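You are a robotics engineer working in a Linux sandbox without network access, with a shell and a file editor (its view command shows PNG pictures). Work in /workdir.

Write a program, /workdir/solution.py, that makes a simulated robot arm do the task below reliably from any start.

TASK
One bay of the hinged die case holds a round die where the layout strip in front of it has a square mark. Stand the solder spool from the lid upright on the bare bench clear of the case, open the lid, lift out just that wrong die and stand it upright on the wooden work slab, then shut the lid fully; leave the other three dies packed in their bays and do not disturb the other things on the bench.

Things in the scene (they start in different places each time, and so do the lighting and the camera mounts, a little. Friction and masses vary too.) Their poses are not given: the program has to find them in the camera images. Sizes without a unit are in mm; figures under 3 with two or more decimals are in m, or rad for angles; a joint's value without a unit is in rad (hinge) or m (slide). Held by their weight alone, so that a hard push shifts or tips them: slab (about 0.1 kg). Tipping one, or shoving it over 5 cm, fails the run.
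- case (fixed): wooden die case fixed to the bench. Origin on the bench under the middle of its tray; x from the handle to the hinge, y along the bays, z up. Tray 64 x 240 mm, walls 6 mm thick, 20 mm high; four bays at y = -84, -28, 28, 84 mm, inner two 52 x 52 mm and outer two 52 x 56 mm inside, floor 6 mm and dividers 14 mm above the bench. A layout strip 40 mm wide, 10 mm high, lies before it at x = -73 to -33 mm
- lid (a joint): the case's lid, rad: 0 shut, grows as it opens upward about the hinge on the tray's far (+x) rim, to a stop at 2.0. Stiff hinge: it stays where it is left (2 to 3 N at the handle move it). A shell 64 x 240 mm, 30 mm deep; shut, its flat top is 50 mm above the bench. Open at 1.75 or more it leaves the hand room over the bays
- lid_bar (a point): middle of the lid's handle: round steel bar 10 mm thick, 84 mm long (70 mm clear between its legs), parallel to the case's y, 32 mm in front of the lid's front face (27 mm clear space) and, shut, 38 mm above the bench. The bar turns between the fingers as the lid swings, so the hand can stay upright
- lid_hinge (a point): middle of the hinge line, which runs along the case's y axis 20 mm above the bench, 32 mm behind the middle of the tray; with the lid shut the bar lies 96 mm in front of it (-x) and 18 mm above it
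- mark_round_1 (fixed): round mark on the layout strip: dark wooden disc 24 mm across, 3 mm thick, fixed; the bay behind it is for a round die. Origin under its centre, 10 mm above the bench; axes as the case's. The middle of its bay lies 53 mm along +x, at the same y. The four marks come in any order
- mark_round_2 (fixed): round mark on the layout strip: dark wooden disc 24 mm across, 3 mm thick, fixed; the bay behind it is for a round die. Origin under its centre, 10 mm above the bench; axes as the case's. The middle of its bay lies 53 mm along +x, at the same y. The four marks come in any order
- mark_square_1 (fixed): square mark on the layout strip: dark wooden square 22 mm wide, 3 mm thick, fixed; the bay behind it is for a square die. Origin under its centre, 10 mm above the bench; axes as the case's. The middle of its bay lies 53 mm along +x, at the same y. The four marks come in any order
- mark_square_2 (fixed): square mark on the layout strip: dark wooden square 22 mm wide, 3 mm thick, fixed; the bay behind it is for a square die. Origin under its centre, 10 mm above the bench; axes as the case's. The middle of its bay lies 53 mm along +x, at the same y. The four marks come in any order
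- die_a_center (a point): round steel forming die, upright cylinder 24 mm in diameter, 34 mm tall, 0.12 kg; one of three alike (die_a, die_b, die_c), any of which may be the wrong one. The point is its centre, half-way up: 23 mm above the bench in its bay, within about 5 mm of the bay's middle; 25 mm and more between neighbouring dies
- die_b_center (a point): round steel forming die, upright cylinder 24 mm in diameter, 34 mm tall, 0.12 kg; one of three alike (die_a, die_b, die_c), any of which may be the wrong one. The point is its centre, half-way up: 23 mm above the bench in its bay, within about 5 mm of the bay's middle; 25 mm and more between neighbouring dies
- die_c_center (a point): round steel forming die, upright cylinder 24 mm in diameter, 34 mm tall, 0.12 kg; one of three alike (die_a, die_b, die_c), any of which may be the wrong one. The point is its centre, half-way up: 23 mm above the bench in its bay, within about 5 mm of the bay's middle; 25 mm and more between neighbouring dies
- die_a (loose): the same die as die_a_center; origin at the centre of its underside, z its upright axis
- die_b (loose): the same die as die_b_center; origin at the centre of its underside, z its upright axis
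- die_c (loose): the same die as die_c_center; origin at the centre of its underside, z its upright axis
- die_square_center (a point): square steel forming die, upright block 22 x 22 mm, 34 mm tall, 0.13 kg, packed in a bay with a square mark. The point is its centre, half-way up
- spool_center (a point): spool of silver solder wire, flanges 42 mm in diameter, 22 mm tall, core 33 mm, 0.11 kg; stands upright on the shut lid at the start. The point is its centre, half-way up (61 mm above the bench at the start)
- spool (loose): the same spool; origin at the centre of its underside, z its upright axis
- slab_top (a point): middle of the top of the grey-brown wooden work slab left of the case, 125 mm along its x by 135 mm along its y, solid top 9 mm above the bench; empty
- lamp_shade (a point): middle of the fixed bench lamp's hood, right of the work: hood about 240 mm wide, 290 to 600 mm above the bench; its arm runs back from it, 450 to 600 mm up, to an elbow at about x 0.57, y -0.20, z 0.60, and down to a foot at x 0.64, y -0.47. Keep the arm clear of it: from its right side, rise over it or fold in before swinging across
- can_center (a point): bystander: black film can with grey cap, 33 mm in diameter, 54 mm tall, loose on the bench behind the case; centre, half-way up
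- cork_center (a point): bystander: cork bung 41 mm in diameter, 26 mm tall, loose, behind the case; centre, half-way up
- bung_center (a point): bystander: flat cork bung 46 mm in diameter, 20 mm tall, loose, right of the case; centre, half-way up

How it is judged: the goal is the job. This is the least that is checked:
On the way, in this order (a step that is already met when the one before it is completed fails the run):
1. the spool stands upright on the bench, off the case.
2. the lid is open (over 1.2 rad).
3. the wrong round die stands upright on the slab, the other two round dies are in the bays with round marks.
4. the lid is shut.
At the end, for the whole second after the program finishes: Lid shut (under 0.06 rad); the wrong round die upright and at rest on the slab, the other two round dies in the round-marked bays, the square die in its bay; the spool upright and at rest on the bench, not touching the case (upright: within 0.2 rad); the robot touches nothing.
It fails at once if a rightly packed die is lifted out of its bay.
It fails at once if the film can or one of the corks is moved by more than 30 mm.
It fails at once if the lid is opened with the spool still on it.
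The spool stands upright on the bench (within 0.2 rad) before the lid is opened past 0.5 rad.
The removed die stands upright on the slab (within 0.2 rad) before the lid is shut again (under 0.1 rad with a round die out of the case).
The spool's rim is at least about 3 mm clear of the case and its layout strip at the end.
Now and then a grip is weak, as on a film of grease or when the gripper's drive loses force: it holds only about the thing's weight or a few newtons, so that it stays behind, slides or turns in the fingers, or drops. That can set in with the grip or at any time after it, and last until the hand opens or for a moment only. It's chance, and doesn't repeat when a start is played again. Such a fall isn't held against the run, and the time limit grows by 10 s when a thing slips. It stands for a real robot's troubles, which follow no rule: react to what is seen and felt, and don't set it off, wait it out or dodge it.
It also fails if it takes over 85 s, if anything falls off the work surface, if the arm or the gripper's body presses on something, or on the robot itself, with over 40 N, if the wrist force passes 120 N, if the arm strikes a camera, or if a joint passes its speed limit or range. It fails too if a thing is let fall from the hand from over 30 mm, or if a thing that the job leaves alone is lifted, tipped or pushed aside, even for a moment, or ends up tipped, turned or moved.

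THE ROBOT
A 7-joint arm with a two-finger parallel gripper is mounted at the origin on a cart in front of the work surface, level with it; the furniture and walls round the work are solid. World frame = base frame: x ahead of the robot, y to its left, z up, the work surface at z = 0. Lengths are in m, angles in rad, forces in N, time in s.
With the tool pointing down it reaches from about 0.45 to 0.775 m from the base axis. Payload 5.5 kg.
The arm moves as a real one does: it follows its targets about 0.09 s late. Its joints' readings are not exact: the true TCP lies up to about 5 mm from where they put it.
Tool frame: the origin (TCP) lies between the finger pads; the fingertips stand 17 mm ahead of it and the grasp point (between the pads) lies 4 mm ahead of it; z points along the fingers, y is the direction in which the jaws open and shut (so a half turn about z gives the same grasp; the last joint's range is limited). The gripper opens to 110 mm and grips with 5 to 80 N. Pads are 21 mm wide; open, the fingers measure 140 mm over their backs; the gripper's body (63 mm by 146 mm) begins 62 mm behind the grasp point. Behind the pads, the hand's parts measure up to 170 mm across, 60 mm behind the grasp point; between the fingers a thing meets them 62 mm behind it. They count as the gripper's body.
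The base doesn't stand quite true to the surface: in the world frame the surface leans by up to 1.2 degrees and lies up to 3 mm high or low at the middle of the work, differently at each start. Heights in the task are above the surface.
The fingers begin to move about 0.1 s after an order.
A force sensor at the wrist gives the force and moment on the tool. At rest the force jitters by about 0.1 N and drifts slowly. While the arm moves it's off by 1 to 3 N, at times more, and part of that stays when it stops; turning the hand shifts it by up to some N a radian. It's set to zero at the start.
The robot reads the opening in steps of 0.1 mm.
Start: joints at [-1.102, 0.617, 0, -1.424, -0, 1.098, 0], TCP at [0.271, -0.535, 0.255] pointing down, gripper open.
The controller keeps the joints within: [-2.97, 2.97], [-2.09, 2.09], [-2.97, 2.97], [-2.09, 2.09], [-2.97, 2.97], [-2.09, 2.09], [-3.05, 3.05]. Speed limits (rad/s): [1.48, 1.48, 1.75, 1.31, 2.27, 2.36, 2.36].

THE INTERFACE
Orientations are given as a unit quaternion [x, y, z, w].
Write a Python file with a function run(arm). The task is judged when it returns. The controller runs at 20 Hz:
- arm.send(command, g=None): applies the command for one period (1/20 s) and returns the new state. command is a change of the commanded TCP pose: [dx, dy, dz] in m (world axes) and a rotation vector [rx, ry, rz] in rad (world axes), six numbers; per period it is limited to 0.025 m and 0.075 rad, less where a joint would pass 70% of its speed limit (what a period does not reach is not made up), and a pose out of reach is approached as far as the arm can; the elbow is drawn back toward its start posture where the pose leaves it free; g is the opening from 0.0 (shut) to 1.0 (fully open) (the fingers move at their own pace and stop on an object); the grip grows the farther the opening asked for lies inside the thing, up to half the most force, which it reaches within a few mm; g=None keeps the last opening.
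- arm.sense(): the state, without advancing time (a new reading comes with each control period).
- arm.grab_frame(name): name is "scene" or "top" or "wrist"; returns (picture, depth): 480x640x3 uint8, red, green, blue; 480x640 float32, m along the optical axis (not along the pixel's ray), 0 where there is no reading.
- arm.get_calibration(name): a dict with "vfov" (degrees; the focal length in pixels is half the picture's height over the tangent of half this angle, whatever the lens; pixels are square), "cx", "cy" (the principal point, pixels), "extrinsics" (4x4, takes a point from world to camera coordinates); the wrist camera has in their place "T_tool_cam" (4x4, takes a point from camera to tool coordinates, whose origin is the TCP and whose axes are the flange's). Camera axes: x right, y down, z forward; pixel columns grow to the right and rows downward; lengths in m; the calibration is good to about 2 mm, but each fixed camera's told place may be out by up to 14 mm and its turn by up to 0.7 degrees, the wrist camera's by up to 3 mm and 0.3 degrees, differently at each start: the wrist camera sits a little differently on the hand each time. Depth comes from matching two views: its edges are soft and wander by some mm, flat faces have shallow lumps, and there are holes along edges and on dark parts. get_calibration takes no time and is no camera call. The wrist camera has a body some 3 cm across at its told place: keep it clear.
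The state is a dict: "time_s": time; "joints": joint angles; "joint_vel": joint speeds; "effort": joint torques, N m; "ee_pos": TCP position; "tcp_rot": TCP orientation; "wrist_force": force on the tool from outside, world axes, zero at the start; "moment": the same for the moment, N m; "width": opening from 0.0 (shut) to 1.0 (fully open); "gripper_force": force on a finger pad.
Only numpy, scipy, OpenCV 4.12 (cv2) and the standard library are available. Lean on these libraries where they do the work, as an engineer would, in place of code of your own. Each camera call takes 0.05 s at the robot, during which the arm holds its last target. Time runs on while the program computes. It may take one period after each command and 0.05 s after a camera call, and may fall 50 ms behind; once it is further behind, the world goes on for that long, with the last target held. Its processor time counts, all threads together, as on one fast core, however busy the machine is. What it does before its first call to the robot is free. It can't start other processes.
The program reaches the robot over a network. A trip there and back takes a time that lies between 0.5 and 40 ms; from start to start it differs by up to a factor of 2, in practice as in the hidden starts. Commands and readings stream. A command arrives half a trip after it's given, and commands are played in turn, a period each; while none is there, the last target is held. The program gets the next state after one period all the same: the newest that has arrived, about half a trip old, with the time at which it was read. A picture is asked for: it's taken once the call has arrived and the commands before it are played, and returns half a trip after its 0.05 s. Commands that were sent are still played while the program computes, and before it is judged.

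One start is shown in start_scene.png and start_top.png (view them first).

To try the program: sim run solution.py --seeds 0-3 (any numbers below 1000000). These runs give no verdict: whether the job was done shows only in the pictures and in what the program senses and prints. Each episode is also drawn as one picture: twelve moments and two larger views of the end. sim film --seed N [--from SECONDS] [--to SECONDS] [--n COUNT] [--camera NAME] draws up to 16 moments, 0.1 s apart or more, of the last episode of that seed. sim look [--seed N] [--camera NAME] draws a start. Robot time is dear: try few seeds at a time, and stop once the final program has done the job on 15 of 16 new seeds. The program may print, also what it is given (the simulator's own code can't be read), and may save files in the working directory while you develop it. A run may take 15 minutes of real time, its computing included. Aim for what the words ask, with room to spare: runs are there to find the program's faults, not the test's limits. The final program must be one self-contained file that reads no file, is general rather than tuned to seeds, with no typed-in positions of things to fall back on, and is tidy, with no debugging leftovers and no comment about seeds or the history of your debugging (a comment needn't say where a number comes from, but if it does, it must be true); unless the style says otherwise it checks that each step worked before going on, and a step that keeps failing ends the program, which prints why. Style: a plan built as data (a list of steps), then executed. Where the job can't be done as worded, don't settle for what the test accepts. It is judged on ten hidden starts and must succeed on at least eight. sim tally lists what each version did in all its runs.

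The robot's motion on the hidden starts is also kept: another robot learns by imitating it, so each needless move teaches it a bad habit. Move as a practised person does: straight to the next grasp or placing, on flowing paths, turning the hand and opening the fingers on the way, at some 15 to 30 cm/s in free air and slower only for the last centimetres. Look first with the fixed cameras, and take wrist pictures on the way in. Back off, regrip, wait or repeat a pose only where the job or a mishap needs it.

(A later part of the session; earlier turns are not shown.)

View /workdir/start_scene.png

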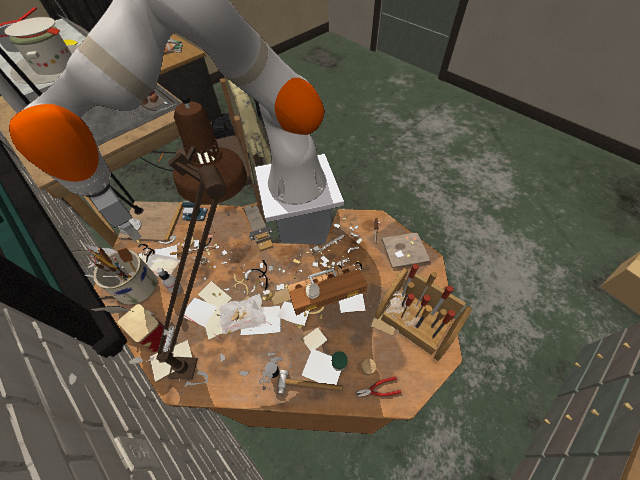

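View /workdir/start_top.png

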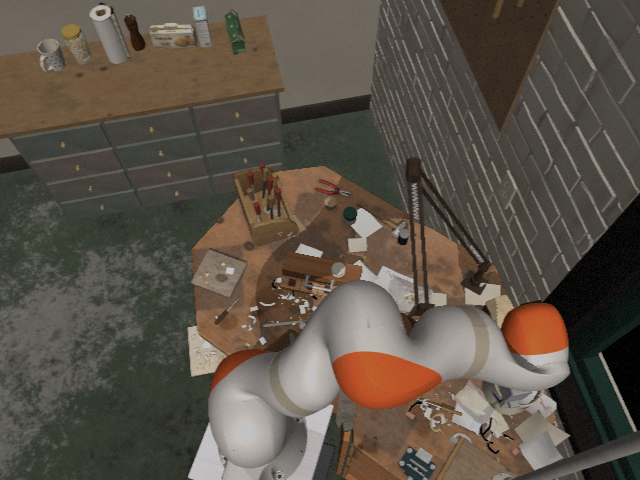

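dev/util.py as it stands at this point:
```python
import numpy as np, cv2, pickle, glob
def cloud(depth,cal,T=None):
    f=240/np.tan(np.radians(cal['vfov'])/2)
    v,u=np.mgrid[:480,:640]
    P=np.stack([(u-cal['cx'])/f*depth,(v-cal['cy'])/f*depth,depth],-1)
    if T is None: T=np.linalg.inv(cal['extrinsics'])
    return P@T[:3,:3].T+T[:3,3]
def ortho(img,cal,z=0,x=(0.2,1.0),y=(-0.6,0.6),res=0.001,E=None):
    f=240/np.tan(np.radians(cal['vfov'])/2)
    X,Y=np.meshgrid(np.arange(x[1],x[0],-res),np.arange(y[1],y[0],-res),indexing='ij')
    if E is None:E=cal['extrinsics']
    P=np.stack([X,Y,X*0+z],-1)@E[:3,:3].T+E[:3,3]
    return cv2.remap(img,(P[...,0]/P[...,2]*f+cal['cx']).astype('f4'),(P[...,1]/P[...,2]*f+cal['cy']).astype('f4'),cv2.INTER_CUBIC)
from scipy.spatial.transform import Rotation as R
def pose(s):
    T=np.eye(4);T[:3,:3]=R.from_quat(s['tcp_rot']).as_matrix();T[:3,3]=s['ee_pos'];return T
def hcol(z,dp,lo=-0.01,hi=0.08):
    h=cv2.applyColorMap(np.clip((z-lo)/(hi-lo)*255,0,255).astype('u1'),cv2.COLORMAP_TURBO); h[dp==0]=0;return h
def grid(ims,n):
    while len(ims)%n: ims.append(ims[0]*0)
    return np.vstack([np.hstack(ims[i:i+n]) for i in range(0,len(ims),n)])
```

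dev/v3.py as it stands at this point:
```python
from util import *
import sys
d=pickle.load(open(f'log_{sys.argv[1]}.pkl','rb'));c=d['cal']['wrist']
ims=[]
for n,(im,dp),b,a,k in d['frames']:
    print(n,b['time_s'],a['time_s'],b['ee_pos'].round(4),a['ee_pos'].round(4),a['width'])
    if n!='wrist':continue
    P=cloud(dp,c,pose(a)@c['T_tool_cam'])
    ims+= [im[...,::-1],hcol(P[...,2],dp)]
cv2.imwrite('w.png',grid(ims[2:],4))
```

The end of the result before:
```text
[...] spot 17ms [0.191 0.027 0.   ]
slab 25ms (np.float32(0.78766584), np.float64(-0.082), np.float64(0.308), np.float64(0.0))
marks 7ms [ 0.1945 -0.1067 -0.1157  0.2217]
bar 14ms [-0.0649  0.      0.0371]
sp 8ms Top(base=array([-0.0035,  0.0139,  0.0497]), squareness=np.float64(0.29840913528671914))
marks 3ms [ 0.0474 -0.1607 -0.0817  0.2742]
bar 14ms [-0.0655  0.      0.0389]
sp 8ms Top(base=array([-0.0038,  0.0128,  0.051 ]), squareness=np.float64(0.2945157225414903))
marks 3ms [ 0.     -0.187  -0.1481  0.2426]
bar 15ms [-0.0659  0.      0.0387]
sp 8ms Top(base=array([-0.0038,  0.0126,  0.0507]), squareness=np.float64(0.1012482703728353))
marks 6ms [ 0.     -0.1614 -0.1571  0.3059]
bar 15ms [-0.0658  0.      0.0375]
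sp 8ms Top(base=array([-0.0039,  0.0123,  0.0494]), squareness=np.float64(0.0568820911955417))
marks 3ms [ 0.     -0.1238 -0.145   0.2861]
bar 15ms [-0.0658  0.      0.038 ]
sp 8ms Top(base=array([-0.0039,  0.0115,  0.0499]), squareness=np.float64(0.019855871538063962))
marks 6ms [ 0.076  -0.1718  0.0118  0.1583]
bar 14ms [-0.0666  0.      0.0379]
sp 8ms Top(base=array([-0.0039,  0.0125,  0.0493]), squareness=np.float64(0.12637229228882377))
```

```bash
cd /workdir; cat > dev/go.sh <<'E'
#!/bin/bash
cd /workdir; cat solution.py $EXTRA dev/rec.py > dev/t.py; sim run dev/t.py --seeds "$@"
E
chmod +x dev/go.sh; dev/go.sh 0 --film
```

```text
seed 0: stopped at 13.03 s: the force at the wrist passed 120 N (13.03 s, 0.07 s of it while the program computed)
  peaks (forces smoothed over 0.04 s; joint_speed as a share of its limit): {'wrist_N': 137.39, 'joint_speed': 0.7}
  printed:
    find the case 0.0
    cross over the lamp 4.625
    survey the work 4.8417
    pick [-0.00276266  0.01335136  0.04939107] Top(base=array([-0.00376518,  0.01103875,  0.05105383]), squareness=np.float64(0.1408807534377608))
    touch [-3.57959532e-05  4.37858845e-06  8.61810372e-04] 18.379958613615173
    placed [0.188 0.027 0.   ] Top(base=array([0.18890833, 0.02637598, 0.00186923]), squareness=np.float64(0.10043960808290937))
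    stand the spool on the bench 11.1167
    bar [-0.06589465  0.          0.03915192] 0.007849909255071535 [-0.0020389   0.          0.00039889]
    open the lid: the hand ran into something
    Stopped: could not open the lid.
    log 1455
seed 0 drawn, picture: /workdir/pics/film_6_0.png
1 run
```

```bash
cd /workdir/dev; cat > tr.py <<'E'
from util import *
import sys
d=pickle.load(open(f'log_{sys.argv[1]}.pkl','rb'))
c=np.cumsum([l[0] for l in d['log']],0)[:,:3]+d['frames'][0][2]['ee_pos']
for i,(cm,g,s) in enumerate(d['log']):
    if float(sys.argv[2])<=s['time_s']<=float(sys.argv[3]): print('%.2f'%s['time_s'],(s['ee_pos']*1000).round(1),((s['ee_pos']-c[i])*1000).round(1),s['wrist_force'].round(1),round(s['width']*110,1),round(s['gripper_force'],1),'v%.2f'%(np.linalg.norm(cm[:3])*20), 'jv%.2f'%(abs(s['joint_vel'])/[1.48, 1.48, 1.75, 1.31, 2.27, 2.36, 2.36]).max())
E
python3 tr.py 1455 3.5 14; python3 v3.py 1455
```

View /workdir/dev/w.png

```text
3.52 [447.8 -80.5 650. ] [-11.5 -23.3   0.1] [ 2.6 -0.7 -0.8] 110.1 0.0 v0.28 jv0.38
3.58 [454.1 -68.  650. ] [-11.6 -23.3   0.6] [ 2.2 -1.1 -0.2] 110.1 0.0 v0.28 jv0.38
3.62 [460.5 -55.5 649.7] [-11.4 -22.9   1.8] [ 1.8 -1.2 -0.6] 110.1 0.0 v0.27 jv0.38
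3.67 [466.8 -43.2 648.9] [-11.  -22.1   3.7] [ 1.7 -0.6  0.8] 110.1 0.0 v0.26 jv0.37
3.73 [472.9 -31.3 647. ] [-10.4 -20.6   6.2] [ 1.8 -0.3  1.1] 110.1 0.0 v0.25 jv0.35
3.77 [478.6 -20.1 643.9] [ -9.5 -18.6   9.1] [ 3.  -0.5  1.9] 110.1 0.0 v0.24 jv0.32
3.83 [483.9  -9.9 639.2] [ -8.4 -16.2  12.2] [3.7 0.2 1.7] 110.1 0.0 v0.24 jv0.28
3.88 [488.6  -0.9 632.9] [ -7.2 -13.6  15.5] [3.5 0.8 2. ] 110.1 0.0 v0.24 jv0.23
3.92 [492.7   6.7 624.8] [ -5.9 -10.9  18.6] [2.6 0.9 1.3] 110.1 0.0 v0.25 jv0.31
3.98 [496.1  12.9 615. ] [-4.7 -8.3 21.2] [3.1 0.3 1.3] 110.1 0.0 v0.26 jv0.42
4.03 [498.9  17.7 603.7] [-3.6 -6.  23.3] [2.9 1.1 1.2] 110.1 0.0 v0.27 jv0.51
4.08 [501.1  21.2 591.3] [-2.7 -4.2 24.8] [ 3.4 -0.3  1.3] 110.1 0.0 v0.28 jv0.56
4.12 [502.7  23.7 578.1] [-2.1 -3.  25.4] [ 3.1 -1.4  0.1] 110.1 0.0 v0.28 jv0.59
4.17 [504.1  25.5 564.4] [-1.8 -2.4 25.7] [ 2.7 -1.3  0.2] 110.1 0.0 v0.28 jv0.58
4.22 [505.2  26.9 550.5] [-1.7 -2.2 25.7] [ 3.1 -1.8  0.4] 110.1 0.0 v0.28 jv0.57
4.28 [506.2  28.1 536.7] [-1.7 -2.2 25.8] [ 2.8 -1.   0.5] 110.1 0.0 v0.28 jv0.54
4.33 [507.2  29.3 522.8] [-1.7 -2.2 25.8] [ 1.7 -0.9 -0.1] 110.1 0.0 v0.28 jv0.52
4.38 [508.3  30.5 508.8] [-1.6 -2.2 25.8] [ 1.9 -0.2  0.1] 110.1 0.0 v0.28 jv0.49
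4.42 [509.3  31.7 494.9] [-1.7 -2.2 25.7] [ 2.1 -0.9 -0.2] 110.1 0.0 v0.28 jv0.47
4.47 [510.3  32.9 481.1] [-1.6 -2.1 25.2] [ 2.9 -0.2 -0.9] 110.1 0.0 v0.27 jv0.45
4.53 [511.3  34.  467.4] [-1.5 -2.1 23.9] [ 3.  -0.3 -0.8] 110.1 0.0 v0.25 jv0.41
4.58 [512.2  35.2 454.4] [-1.4 -1.9 22. ] [ 2.7 -0.6 -1.7] 110.1 0.0 v0.22 jv0.37
4.62 [513.   36.2 442.3] [-1.3 -1.7 19.5] [ 3.1 -1.4 -1.5] 110.1 0.0 v0.19 jv0.33
4.74 [514.   37.7 424.3] [-0.9 -0.8  9.3] [ 2.3 -1.4  0.5] 110.1 0.0 v0.16 jv0.09
4.79 [514.6  38.1 419.9] [-0.8 -0.9 11. ] [ 2.3 -1.2  1.1] 110.1 0.0 v0.12 jv0.15
4.84 [515.   38.6 414.2] [-0.6 -0.8  9.4] [ 2.7 -1.  -0.7] 110.1 0.0 v0.09 jv0.15
4.89 [515.3  39.1 408.9] [-0.5 -0.5  7. ] [ 2.8 -0.7 -1.4] 110.1 0.0 v0.06 jv0.12
4.94 [515.6  39.4 404.8] [-0.4 -0.1  5.6] [ 2.9 -0.5 -0.9] 110.1 0.0 v0.05 jv0.09
4.99 [515.8  39.5 401.6] [-0.3  0.5  6. ] [ 2.9 -0.8  0. ] 103.1 0.0 v0.07 jv0.08
5.04 [516.   39.3 398.4] [-0.2  1.3  8.4] [ 2.6 -0.9  1.1] 87.2 0.0 v0.11 jv0.10
5.09 [516.2  38.7 394.1] [-0.2  2.2 12.3] [ 2.2 -0.4  1.5] 72.5 0.0 v0.17 jv0.13
5.14 [516.5  37.6 387.8] [-0.2  3.1 16.7] [ 1.6 -1.1  1.1] 66.9 0.0 v0.22 jv0.19
5.19 [516.7  36.1 379.2] [-0.3  3.8 20.7] [ 2.1 -1.7  2.2] 65.0 0.0 v0.26 jv0.25
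5.24 [517.1  34.1 368.4] [-0.3  4.2 23.5] [ 2.9 -1.4  1.7] 64.4 0.0 v0.28 jv0.29
5.29 [517.4  31.9 356. ] [-0.3  4.5 24.8] [ 3.1 -1.2  0.5] 64.1 0.0 v0.28 jv0.30
5.34 [517.7  29.4 342.7] [-0.3  4.6 25.3] [ 2.5 -0.8  0.6] 64.1 0.0 v0.28 jv0.30
5.39 [518.  27. 329.] [-0.4  4.6 25.4] [ 2.4 -0.5 -0.6] 64.1 0.0 v0.28 jv0.28
5.44 [518.3  24.4 315.3] [-0.4  4.6 25.4] [ 2.4 -1.2  0.4] 63.9 0.0 v0.28 jv0.27
5.49 [518.6  22.  301.5] [-0.4  4.7 25.5] [ 2.6 -1.6  0.5] 63.9 0.0 v0.28 jv0.27
5.54 [519.   19.4 287.8] [-0.4  4.6 25.5] [ 2.6 -0.9  0.4] 63.9 0.0 v0.28 jv0.27
5.59 [519.3  16.9 274. ] [-0.4  4.6 25.5] [ 1.7 -0.6  0.5] 63.9 0.0 v0.28 jv0.26
5.64 [519.6  14.4 260.2] [-0.4  4.6 25.5] [ 2.  -1.1 -0. ] 63.9 0.0 v0.28 jv0.26
5.69 [520.   11.9 246.4] [-0.4  4.7 25.4] [ 2.9 -1.1  0.7] 63.9 0.0 v0.28 jv0.26
5.74 [520.3   9.4 232.7] [-0.4  4.6 25.4] [ 3.1 -1.4  0.7] 63.9 0.0 v0.28 jv0.27
5.79 [520.6   6.9 219. ] [-0.4  4.5 24.5] [ 3.2 -1.9 -0.1] 63.9 0.0 v0.26 jv0.27
5.84 [520.9   4.5 205.6] [-0.4  4.1 22.4] [ 3.5 -1.8 -1.5] 63.9 0.0 v0.23 jv0.27
5.89 [521.1   2.3 193.3] [-0.4  3.4 18.9] [ 2.9 -2.4 -1.4] 63.9 0.0 v0.18 jv0.25
5.94 [5.213e+02 4.000e-01 1.828e+02] [-0.4  2.7 14.5] [ 3.6 -1.6 -2.4] 63.9 0.0 v0.13 jv0.21
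5.99 [521.4  -1.2 174.4] [-0.4  1.8 10.2] [ 3.4 -0.8 -2.3] 63.9 0.0 v0.08 jv0.16
6.10 [521.5  -2.7 165.2] [-0.3  0.5  3.5] [ 2.8 -0.7 -0.9] 63.9 0.0 v0.05 jv0.04
6.15 [521.7  -3.  163.4] [0.  0.7 3.5] [ 3.1 -0.8  0. ] 63.9 0.0 v0.04 jv0.04
6.20 [521.7  -3.4 161.4] [0.3 1.  3.8] [ 3.2 -0.9  0.2] 63.9 0.0 v0.05 jv0.04
6.25 [521.6  -3.9 159.4] [0.4 1.2 4.8] [ 2.7 -1.1  0.4] 63.9 0.0 v0.06 jv0.05
6.30 [521.4  -4.5 156.9] [0.4 0.9 6.1] [ 2.5 -1.4  0.7] 63.9 0.0 v0.08 jv0.06
6.35 [521.2  -5.  153.7] [0.2 0.4 7.3] [ 2.8 -1.3  1. ] 63.9 0.0 v0.09 jv0.08
6.40 [521.1  -5.3 149.9] [0.1 0.  8. ] [ 2.7 -1.5  0.2] 63.9 0.0 v0.09 jv0.09
6.45 [521.1  -5.3 145.6] [ 0.  -0.1  8.2] [ 2.7 -0.9  0.1] 63.9 0.0 v0.09 jv0.10
6.50 [521.1  -5.3 141.2] [-0.  -0.1  8.3] [ 2.2 -1.3 -0.1] 63.9 0.0 v0.09 jv0.11
6.55 [521.1  -5.2 136.7] [-0.  -0.1  8.3] [ 2.2 -1.6 -0.2] 63.9 0.0 v0.09 jv0.11
6.60 [521.1  -5.2 132.2] [-0.1 -0.1  8.3] [ 2.7 -1.5 -0.1] 63.9 0.0 v0.09 jv0.11
6.65 [521.2  -5.1 127.7] [-0.1 -0.1  8.3] [ 3.2 -1.2 -0.2] 63.9 0.0 v0.09 jv0.11
6.70 [521.2  -5.1 123.2] [-0.  -0.1  8.3] [ 3.6 -0.9  0.1] 63.9 0.0 v0.09 jv0.11
6.75 [521.2  -5.  118.7] [-0.  -0.1  8.3] [ 2.8 -1.1  0.1] 63.9 0.0 v0.09 jv0.11
6.80 [521.3  -4.9 114.2] [-0.  -0.1  8.3] [ 2.3 -1.2 -0.1] 63.9 0.0 v0.09 jv0.11
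6.85 [521.3  -4.8 109.7] [-0.  -0.1  8.3] [ 3.4 -1.1  0.2] 63.9 0.0 v0.09 jv0.11
6.90 [521.3  -4.8 105.2] [-0.  -0.1  8.3] [ 2.5 -1.2  1.1] 63.9 0.0 v0.09 jv0.12
6.95 [521.4  -4.7 100.7] [-0.1 -0.1  8.3] [ 2.5 -1.2  0.4] 63.9 0.0 v0.09 jv0.12
7.00 [521.4  -4.6  96.2] [-0.  -0.1  8.3] [ 2.7 -0.9 -0.2] 63.9 0.0 v0.09 jv0.12
7.05 [521.5  -4.6  91.8] [-0.  -0.1  8. ] [ 2.8 -1.6  0.2] 63.9 0.0 v0.08 jv0.11
7.10 [521.5  -4.5  87.4] [-0.1 -0.1  7.2] [ 2.8 -0.6 -0.1] 63.9 0.0 v0.07 jv0.11
7.15 [521.5  -4.5  83.4] [-0.1 -0.1  6. ] [ 2.9 -0.9 -0.1] 63.9 0.0 v0.06 jv0.10
7.20 [521.5  -4.4  80. ] [-0.1 -0.1  4.6] [ 2.9 -0.7 -1. ] 63.9 0.0 v0.04 jv0.08
7.25 [521.5  -4.4  77.4] [-0.1 -0.   3.1] [ 2.9 -1.  -1.6] 63.9 0.0 v0.02 jv0.06
7.30 [521.5  -4.3  75.6] [-0.1 -0.   1.7] [ 3.  -1.3 -1.2] 63.9 0.0 v0.01 jv0.04
7.35 [521.5  -4.3  74.5] [-0.1 -0.   0.7] [ 3.2 -1.2 -0.6] 63.9 0.0 v0.00 jv0.02
7.40 [521.5  -4.3  74. ] [-0.1  0.   0.2] [ 3.  -1.4 -0.4] 63.9 0.0 v0.00 jv0.01
7.45 [521.5  -4.3  73.8] [-0.1  0.   0. ] [ 3.1 -1.4 -0.3] 63.9 0.0 v0.00 jv0.01
7.50 [521.5  -4.3  73.8] [-0.  0. -0.] [ 3.1 -1.5 -0.3] 63.9 0.0 v0.00 jv0.01
7.55 [521.5  -4.3  73.8] [-0.  0. -0.] [ 3.  -1.4 -0.1] 57.2 0.0 v0.00 jv0.01
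7.60 [521.5  -4.3  73.8] [-0.  0. -0.] [ 3.1 -1.4 -0.3] 43.3 0.0 v0.00 jv0.01
7.65 [521.6  -4.3  73.8] [-0.  0. -0.] [ 3.1 -1.4 -0.2] 39.9 40.0 v0.00 jv0.01
7.70 [521.6  -4.3  73.8] [-0.  0. -0.] [ 3.1 -1.4 -0.2] 39.8 40.0 v0.00 jv0.01
7.75 [521.6  -4.3  73.8] [-0.   0.  -0.1] [ 3.1 -1.3 -0.7] 39.6 40.0 v0.00 jv0.01
7.80 [521.5  -4.3  73.8] [-0.1  0.  -0.8] [ 3.2 -1.2 -1.7] 39.6 40.0 v0.02 jv0.01
7.85 [521.5  -4.3  74.2] [-0.1  0.  -2.3] [ 3.2 -1.3 -2.1] 39.6 40.0 v0.04 jv0.02
7.90 [521.5  -4.3  75.3] [-0.1  0.1 -4. ] [ 3.1 -0.9 -2.2] 39.6 40.0 v0.06 jv0.04
7.95 [521.4  -4.3  77.2] [-0.1  0.1 -5.6] [ 2.8 -1.  -2.2] 39.6 40.0 v0.07 jv0.07
8.00 [521.4  -4.4  80.1] [-0.2  0.1 -6.2] [ 2.5 -1.2 -1.6] 39.6 40.0 v0.07 jv0.08
8.05 [521.5  -4.5  83.3] [-1.  -0.  -5.8] [ 2.7 -0.6 -1.5] 39.6 40.0 v0.06 jv0.08
8.10 [521.9  -4.4  86.5] [-2.7 -0.3 -4.5] [ 2.2 -0.8 -0.3] 39.6 40.0 v0.06 jv0.06
8.15 [523.3  -4.3  89. ] [-5.4 -0.6 -2.7] [ 1.  -1.4 -0.2] 39.6 40.0 v0.08 jv0.09
8.20 [526.   -4.   90.7] [-8.6 -1.1 -1.3] [ 0.6 -1.3 -0.1] 39.6 40.0 v0.12 jv0.17
8.25 [530.3  -3.5  91.5] [-11.9  -1.5  -0.5] [ 0.7 -1.9 -0.4] 39.6 40.0 v0.16 jv0.26
8.30 [536.4  -2.8  91.8] [-14.9  -1.9  -0.3] [ 1.3 -1.6 -1.1] 39.6 40.0 v0.18 jv0.34
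8.35 [544.2  -1.8  91.9] [-16.9  -2.1  -0.2] [ 1.  -2.1 -0.6] 39.6 40.0 v0.20 jv0.42
8.40 [553.2  -0.7  92.1] [-17.9  -2.2  -0.2] [ 1.9 -1.3 -0.7] 39.6 40.0 v0.20 jv0.47
8.45 [5.628e+02 5.000e-01 9.220e+01] [-18.2  -2.3  -0.2] [ 1.9 -1.1 -0.7] 39.6 40.0 v0.20 jv0.50
8.50 [572.6   1.7  92.2] [-18.3  -2.3  -0.2] [ 2.8 -0.7 -1.2] 39.6 40.0 v0.20 jv0.52
8.55 [582.5   2.9  92.3] [-18.3  -2.3  -0.2] [ 2.7 -1.2 -1.3] 39.6 40.0 v0.20 jv0.53
8.60 [592.4   4.1  92.4] [-18.3  -2.3  -0.2] [ 3.  -1.8 -1.7] 39.6 40.0 v0.20 jv0.54
8.65 [602.4   5.4  92.5] [-18.3  -2.3  -0.2] [ 2.7 -2.4 -1.7] 39.6 40.0 v0.20 jv0.54
8.70 [612.3   6.6  92.6] [-18.3  -2.3  -0.2] [ 2.6 -1.6 -0.8] 39.6 40.0 v0.20 jv0.56
8.75 [622.2   7.8  92.7] [-18.3  -2.3  -0.2] [ 3.5 -0.8 -1.2] 39.6 40.0 v0.20 jv0.57
8.80 [632.2   9.   92.8] [-18.3  -2.3  -0.2] [ 3.2 -0.9 -1.5] 39.6 40.0 v0.20 jv0.58
8.85 [642.1  10.2  92.9] [-18.3  -2.3  -0.2] [ 2.1 -0.8 -1.7] 39.6 40.0 v0.20 jv0.60
8.90 [652.   11.5  93. ] [-18.3  -2.3  -0.2] [ 2.7 -1.8 -1.5] 39.6 40.0 v0.20 jv0.61
8.95 [662.   12.7  93.1] [-18.2  -2.3  -0.2] [ 1.4 -1.9 -1.6] 39.6 40.0 v0.20 jv0.63
9.00 [671.9  13.9  93.2] [-17.6  -2.2  -0.2] [ 2.7 -1.7 -0.6] 39.6 40.0 v0.19 jv0.64
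9.05 [681.5  15.1  93.3] [-16.1  -2.   -0.2] [ 2.8 -1.6 -1.2] 39.6 40.0 v0.16 jv0.63
9.10 [690.4  16.2  93.3] [-13.6  -1.7  -0.1] [ 3.7 -1.  -1.4] 39.6 40.0 v0.13 jv0.57
9.15 [697.9  17.2  93.3] [-10.5  -1.3   0.5] [ 4.9 -0.7 -0.7] 39.6 40.0 v0.09 jv0.48
9.20 [703.9  17.9  93. ] [-7.1 -0.9  1.9] [ 4.8 -1.5 -0.6] 39.6 40.0 v0.06 jv0.37
9.25 [708.1  18.4  92.2] [-4.1 -0.5  3.9] [ 4.5 -1.   0.3] 39.6 40.0 v0.06 jv0.24
9.30 [710.6  18.8  90.2] [-1.8 -0.3  5.7] [ 4.2 -1.2 -0.1] 39.6 40.0 v0.08 jv0.14
9.35 [711.9  19.   87.3] [-0.6 -0.1  7.2] [ 4.2 -1.  -0.4] 39.6 40.0 v0.09 jv0.09
9.40 [712.3  19.1  83.5] [-0.2 -0.1  7.9] [ 2.7 -1.3 -0.4] 39.6 40.0 v0.09 jv0.09
9.45 [712.5  19.2  79.3] [-0.1 -0.1  8.2] [ 2.8 -1.1 -0.6] 39.6 40.0 v0.09 jv0.09
9.50 [712.5  19.2  74.8] [-0.1 -0.1  8.2] [ 2.8 -1.1 -1.3] 39.6 40.0 v0.09 jv0.09
9.55 [712.6  19.3  70.4] [-0.1 -0.1  8.3] [ 2.9 -1.2 -1.3] 39.6 40.0 v0.09 jv0.09
9.60 [712.6  19.4  65.9] [-0.1 -0.1  8.3] [ 3.3 -1.6 -0.3] 39.6 40.0 v0.09 jv0.09
9.65 [712.6  19.4  61.3] [-0.1 -0.1  8.2] [ 3.1 -1.9 -0.8] 39.6 40.0 v0.09 jv0.09
9.70 [712.7  19.5  56.9] [-0.1 -0.1  8.3] [ 3.  -1.3 -1.2] 39.6 40.0 v0.09 jv0.09
9.75 [712.7  19.5  52.4] [-0.1 -0.1  8.3] [ 2.8 -1.6 -1.1] 39.6 40.0 v0.09 jv0.10
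9.80 [712.7  19.6  47.9] [-0.1 -0.1  8.2] [ 3.  -1.  -0.9] 39.6 40.0 v0.09 jv0.10
9.85 [712.7  19.7  43.4] [-0.1 -0.1  7.5] [ 3.1 -1.1 -0.8] 39.6 40.0 v0.08 jv0.09
9.90 [712.7  19.7  39.2] [-0.1 -0.1  6.2] [ 2.4 -1.  -1.7] 39.6 40.0 v0.06 jv0.08
9.95 [712.7  19.8  35.7] [-0.2 -0.1  4.5] [ 2.7 -1.1 -1.9] 39.6 40.0 v0.04 jv0.07
10.00 [712.7  19.8  33. ] [-0.2 -0.   3.3] [ 2.7 -1.1 -2.1] 39.6 40.0 v0.03 jv0.05
10.05 [712.7  19.9  31. ] [-0.2 -0.   2.5] [ 2.5 -0.7 -1.8] 39.6 40.0 v0.02 jv0.04
10.10 [712.8  19.9  29.5] [-0.1 -0.   2. ] [ 3.  -0.9 -1.1] 39.6 40.0 v0.02 jv0.03
10.15 [712.8  19.9  28.4] [-0.1  0.   1.8] [ 3.1 -0.6 -1.2] 39.6 40.0 v0.02 jv0.03
10.20 [712.9  19.9  27.4] [-0.1 -0.   1.8] [ 2.8 -1.  -1.2] 39.6 40.0 v0.02 jv0.02
10.25 [712.9  19.9  26.3] [-0.1 -0.   1.8] [ 2.6 -1.1 -0.9] 39.6 40.0 v0.02 jv0.02
10.30 [712.9  19.9  25.4] [-0.1 -0.   1.9] [-1.6 -1.6 17.4] 39.6 40.0 v0.02 jv0.02
10.35 [713.2  19.9  25.2] [ 0.3 -0.  -0.2] [-3.2 -2.4 29.7] 39.6 40.0 v0.04 jv0.01
10.40 [713.2  19.9  25.4] [ 0.3 -0.  -0. ] [ 1.  -1.4  9.2] 39.6 40.0 v0.00 jv0.01
10.45 [713.   20.   25.4] [0.2 0.  0. ] [ 2.7 -1.  -0.2] 46.6 0.0 v0.00 jv0.01
10.50 [712.9  20.   25.4] [ 0.   0.  -0.1] [ 3. -1.  0.] 57.6 0.0 v0.00 jv0.00
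10.55 [712.9  20.   25.5] [-0.   0.  -0.9] [ 3.1 -1.  -0.3] 61.7 0.0 v0.02 jv0.01
10.60 [712.8  20.   25.9] [-0.   0.1 -2.8] [ 3.3 -1.1 -0.7] 63.2 0.0 v0.04 jv0.02
10.65 [712.7  19.9  27.1] [-0.1  0.1 -5.5] [ 3.3 -1.4 -1.2] 63.8 0.0 v0.08 jv0.04
10.70 [712.7  19.9  29.8] [-0.1  0.1 -8.9] [ 3.5 -1.2 -1.5] 63.9 0.0 v0.12 jv0.08
10.75 [712.6  19.8  34.2] [ -0.1   0.2 -12.2] [ 2.5 -1.5 -1.7] 63.9 0.0 v0.16 jv0.12
10.80 [712.6  19.7  40.3] [ -0.1   0.2 -15.2] [ 2.3 -1.8 -1.8] 63.9 0.0 v0.18 jv0.15
10.85 [712.5  19.6  48.2] [ -0.1   0.2 -17.2] [ 2.5 -1.5 -1.9] 63.9 0.0 v0.20 jv0.18
10.90 [712.5  19.4  57.2] [  0.    0.2 -18.2] [ 3.5 -1.4 -1.2] 63.9 0.0 v0.20 jv0.20
10.95 [712.5  19.3  66.9] [  0.1   0.3 -18.3] [ 3.7 -1.6 -0.7] 63.9 0.0 v0.20 jv0.20
11.00 [712.5  19.2  76.8] [  0.2   0.3 -17.5] [ 3.1 -1.2 -0.6] 63.9 0.0 v0.18 jv0.19
11.05 [712.5  19.1  86.3] [  0.2   0.3 -15.6] [ 3.7 -1.   0.8] 63.9 0.0 v0.15 jv0.18
11.17 [712.7  18.9 100.9] [ 0.6  0.2 -6.8] [ 2.7 -1.  -0.4] 63.9 0.0 v0.12 jv0.05
11.22 [712.2  18.8 104. ] [ 1.4  0.3 -7.5] [ 2.4 -0.7 -2.3] 63.9 0.0 v0.08 jv0.08
11.27 [711.5  18.6 107.9] [ 3.7  0.6 -5.7] [ 3.3 -1.   0.6] 57.2 0.0 v0.08 jv0.11
11.32 [709.8  18.3 111.3] [ 7.7  1.2 -3.1] [ 4.5 -1.3  1.1] 41.3 0.0 v0.11 jv0.20
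11.37 [706.1  17.8 113.2] [12.2  1.8 -1.2] [ 5. -1.  1.] 28.7 0.0 v0.17 jv0.36
11.42 [700.   16.9 114. ] [16.9  2.5 -0.3] [ 5.2 -1.6 -0.4] 24.3 0.0 v0.22 jv0.52
11.47 [691.7  15.6 114.2] [21.2  3.1  0. ] [ 4.  -1.1 -1.1] 22.8 0.0 v0.26 jv0.63
11.52 [682.   14.2 114.1] [25.2  3.7  0.1] [ 3.6 -1.2 -0.6] 22.2 0.0 v0.28 jv0.68
11.57 [671.6  12.6 114.1] [28.6  4.2  0.2] [ 3.1 -0.9 -0.4] 22.1 0.0 v0.28 jv0.69
11.62 [660.7  11.  114. ] [31.6  4.6  0.3] [ 2.8 -1.5  0. ] 22.1 0.0 v0.28 jv0.70
11.67 [649.5   9.3 113.9] [34.2  5.   0.3] [ 3.3 -1.7  0.1] 22.0 0.0 v0.28 jv0.70
11.72 [637.9   7.6 113.8] [36.5  5.3  0.3] [ 3.5 -1.7  0.1] 22.0 0.0 v0.28 jv0.70
11.77 [626.    5.8 113.7] [38.4  5.6  0.4] [ 3.1 -1.6 -0.2] 22.0 0.0 v0.28 jv0.70
11.82 [613.7   4.  113.6] [40.   5.8  0.4] [ 2.7 -1.5 -0. ] 22.0 0.0 v0.28 jv0.70
11.87 [601.1   2.1 113.5] [41.2  6.   0.4] [ 2.3 -1.3 -0.4] 22.0 0.0 v0.28 jv0.70
11.92 [5.882e+02 2.000e-01 1.133e+02] [42.2  6.1  0.4] [ 4.3 -1.1  0.5] 22.0 0.0 v0.28 jv0.70
11.97 [574.9  -1.7 113.2] [42.8  6.2  0.4] [ 3.4 -1.3 -0.7] 22.0 0.0 v0.28 jv0.70
12.02 [561.4  -3.7 113.1] [43.1  6.2  0.4] [ 3.  -2.1 -0.9] 22.0 0.0 v0.28 jv0.70
12.07 [547.7  -5.7 112.9] [43.1  6.2  0.4] [ 3.5 -1.3 -0.4] 22.0 0.0 v0.28 jv0.69
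12.12 [533.9  -7.8 112.8] [42.1  6.1  0.4] [ 2.9 -1.4 -0. ] 22.0 0.0 v0.26 jv0.67
12.17 [520.6  -9.7 112.7] [39.8  5.7  0.4] [ 1.6 -1.5 -1.2] 22.0 0.0 v0.22 jv0.62
12.22 [508.4 -11.5 112.6] [36.1  5.2  0.4] [ 0.9 -1.8  0.3] 22.0 0.0 v0.17 jv0.54
12.27 [498.  -13.1 112.4] [31.5  4.5  0.7] [-0.1 -1.1 -0.4] 22.0 0.0 v0.12 jv0.43
12.32 [490.  -14.2 112.1] [26.8  3.8  1.5] [ 0.6 -1.1  0.1] 22.0 0.0 v0.07 jv0.31
12.43 [481.5 -15.5 111. ] [19.8  2.8  2.1] [ 1.9 -1.   0.1] 22.0 0.0 v0.05 jv0.07
12.47 [480.3 -15.6 110.1] [19.1  2.6  3.8] [ 2.6 -1.   1.1] 22.0 0.0 v0.05 jv0.05
12.53 [479.4 -15.7 108.3] [18.8  2.5  5.1] [ 2.7 -0.8  0.6] 22.0 0.0 v0.06 jv0.05
12.57 [478.7 -15.7 105.8] [18.6  2.5  6.3] [ 3.  -0.6  0.7] 22.0 0.0 v0.08 jv0.07
12.62 [478.2 -15.7 102.6] [18.4  2.5  7.4] [ 2.6 -1.   0.5] 22.0 0.0 v0.09 jv0.09
12.68 [477.7 -15.6  98.8] [17.9  2.4  8. ] [ 2.4 -1.3  0.2] 22.0 0.0 v0.09 jv0.11
12.72 [477.4 -15.6  94.5] [17.6  2.4  8.3] [ 2.7 -1.1  0.4] 22.0 0.0 v0.09 jv0.12
12.78 [477.3 -15.6  90.2] [17.5  2.4  8.4] [ 3.  -0.7 -0.3] 22.0 0.0 v0.09 jv0.13
12.82 [477.3 -15.5  85.7] [17.4  2.4  8.5] [ 3.  -1.2 -0. ] 22.0 0.0 v0.09 jv0.13
12.88 [477.3 -15.4  81.2] [17.4  2.4  8.5] [ 2.6 -1.2  0. ] 22.0 0.0 v0.09 jv0.13
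12.93 [477.4 -15.3  76.7] [17.4  2.4  8.5] [ 3.  -1.6 -0.1] 22.0 0.0 v0.09 jv0.13
12.97 [477.4 -15.3  72.2] [17.4  2.4  8.5] [ 3.4 -1.5  0.2] 22.0 0.0 v0.09 jv0.13
13.03 [477.6 -15.2  68.6] [17.5  2.4  9.3] [-53.3  -1.9 226.9] 21.8 114.9 v0.09 jv0.06
scene 0.0 0.0583 [ 0.2711 -0.5353  0.2545] [ 0.2711 -0.5353  0.2545] 1.0005067873303166
wrist 0.125 0.175 [ 0.2711 -0.5353  0.2545] [ 0.2711 -0.5353  0.2545] 1.0005067873303166
wrist 4.625 4.6917 [0.513  0.0362 0.4423] [0.5138 0.0373 0.429 ] 1.0005067873303166
wrist 5.9917 6.05 [ 0.5214 -0.0012  0.1744] [ 0.5215 -0.0023  0.1679] 0.5812850678733031
wrist 11.05 11.1167 [0.7125 0.0191 0.0863] [0.7126 0.0189 0.097 ] 0.5812850678733031
wrist 12.3167 12.375 [ 0.49   -0.0142  0.1121] [ 0.4838 -0.0151  0.1114] 0.1995656108597285
```

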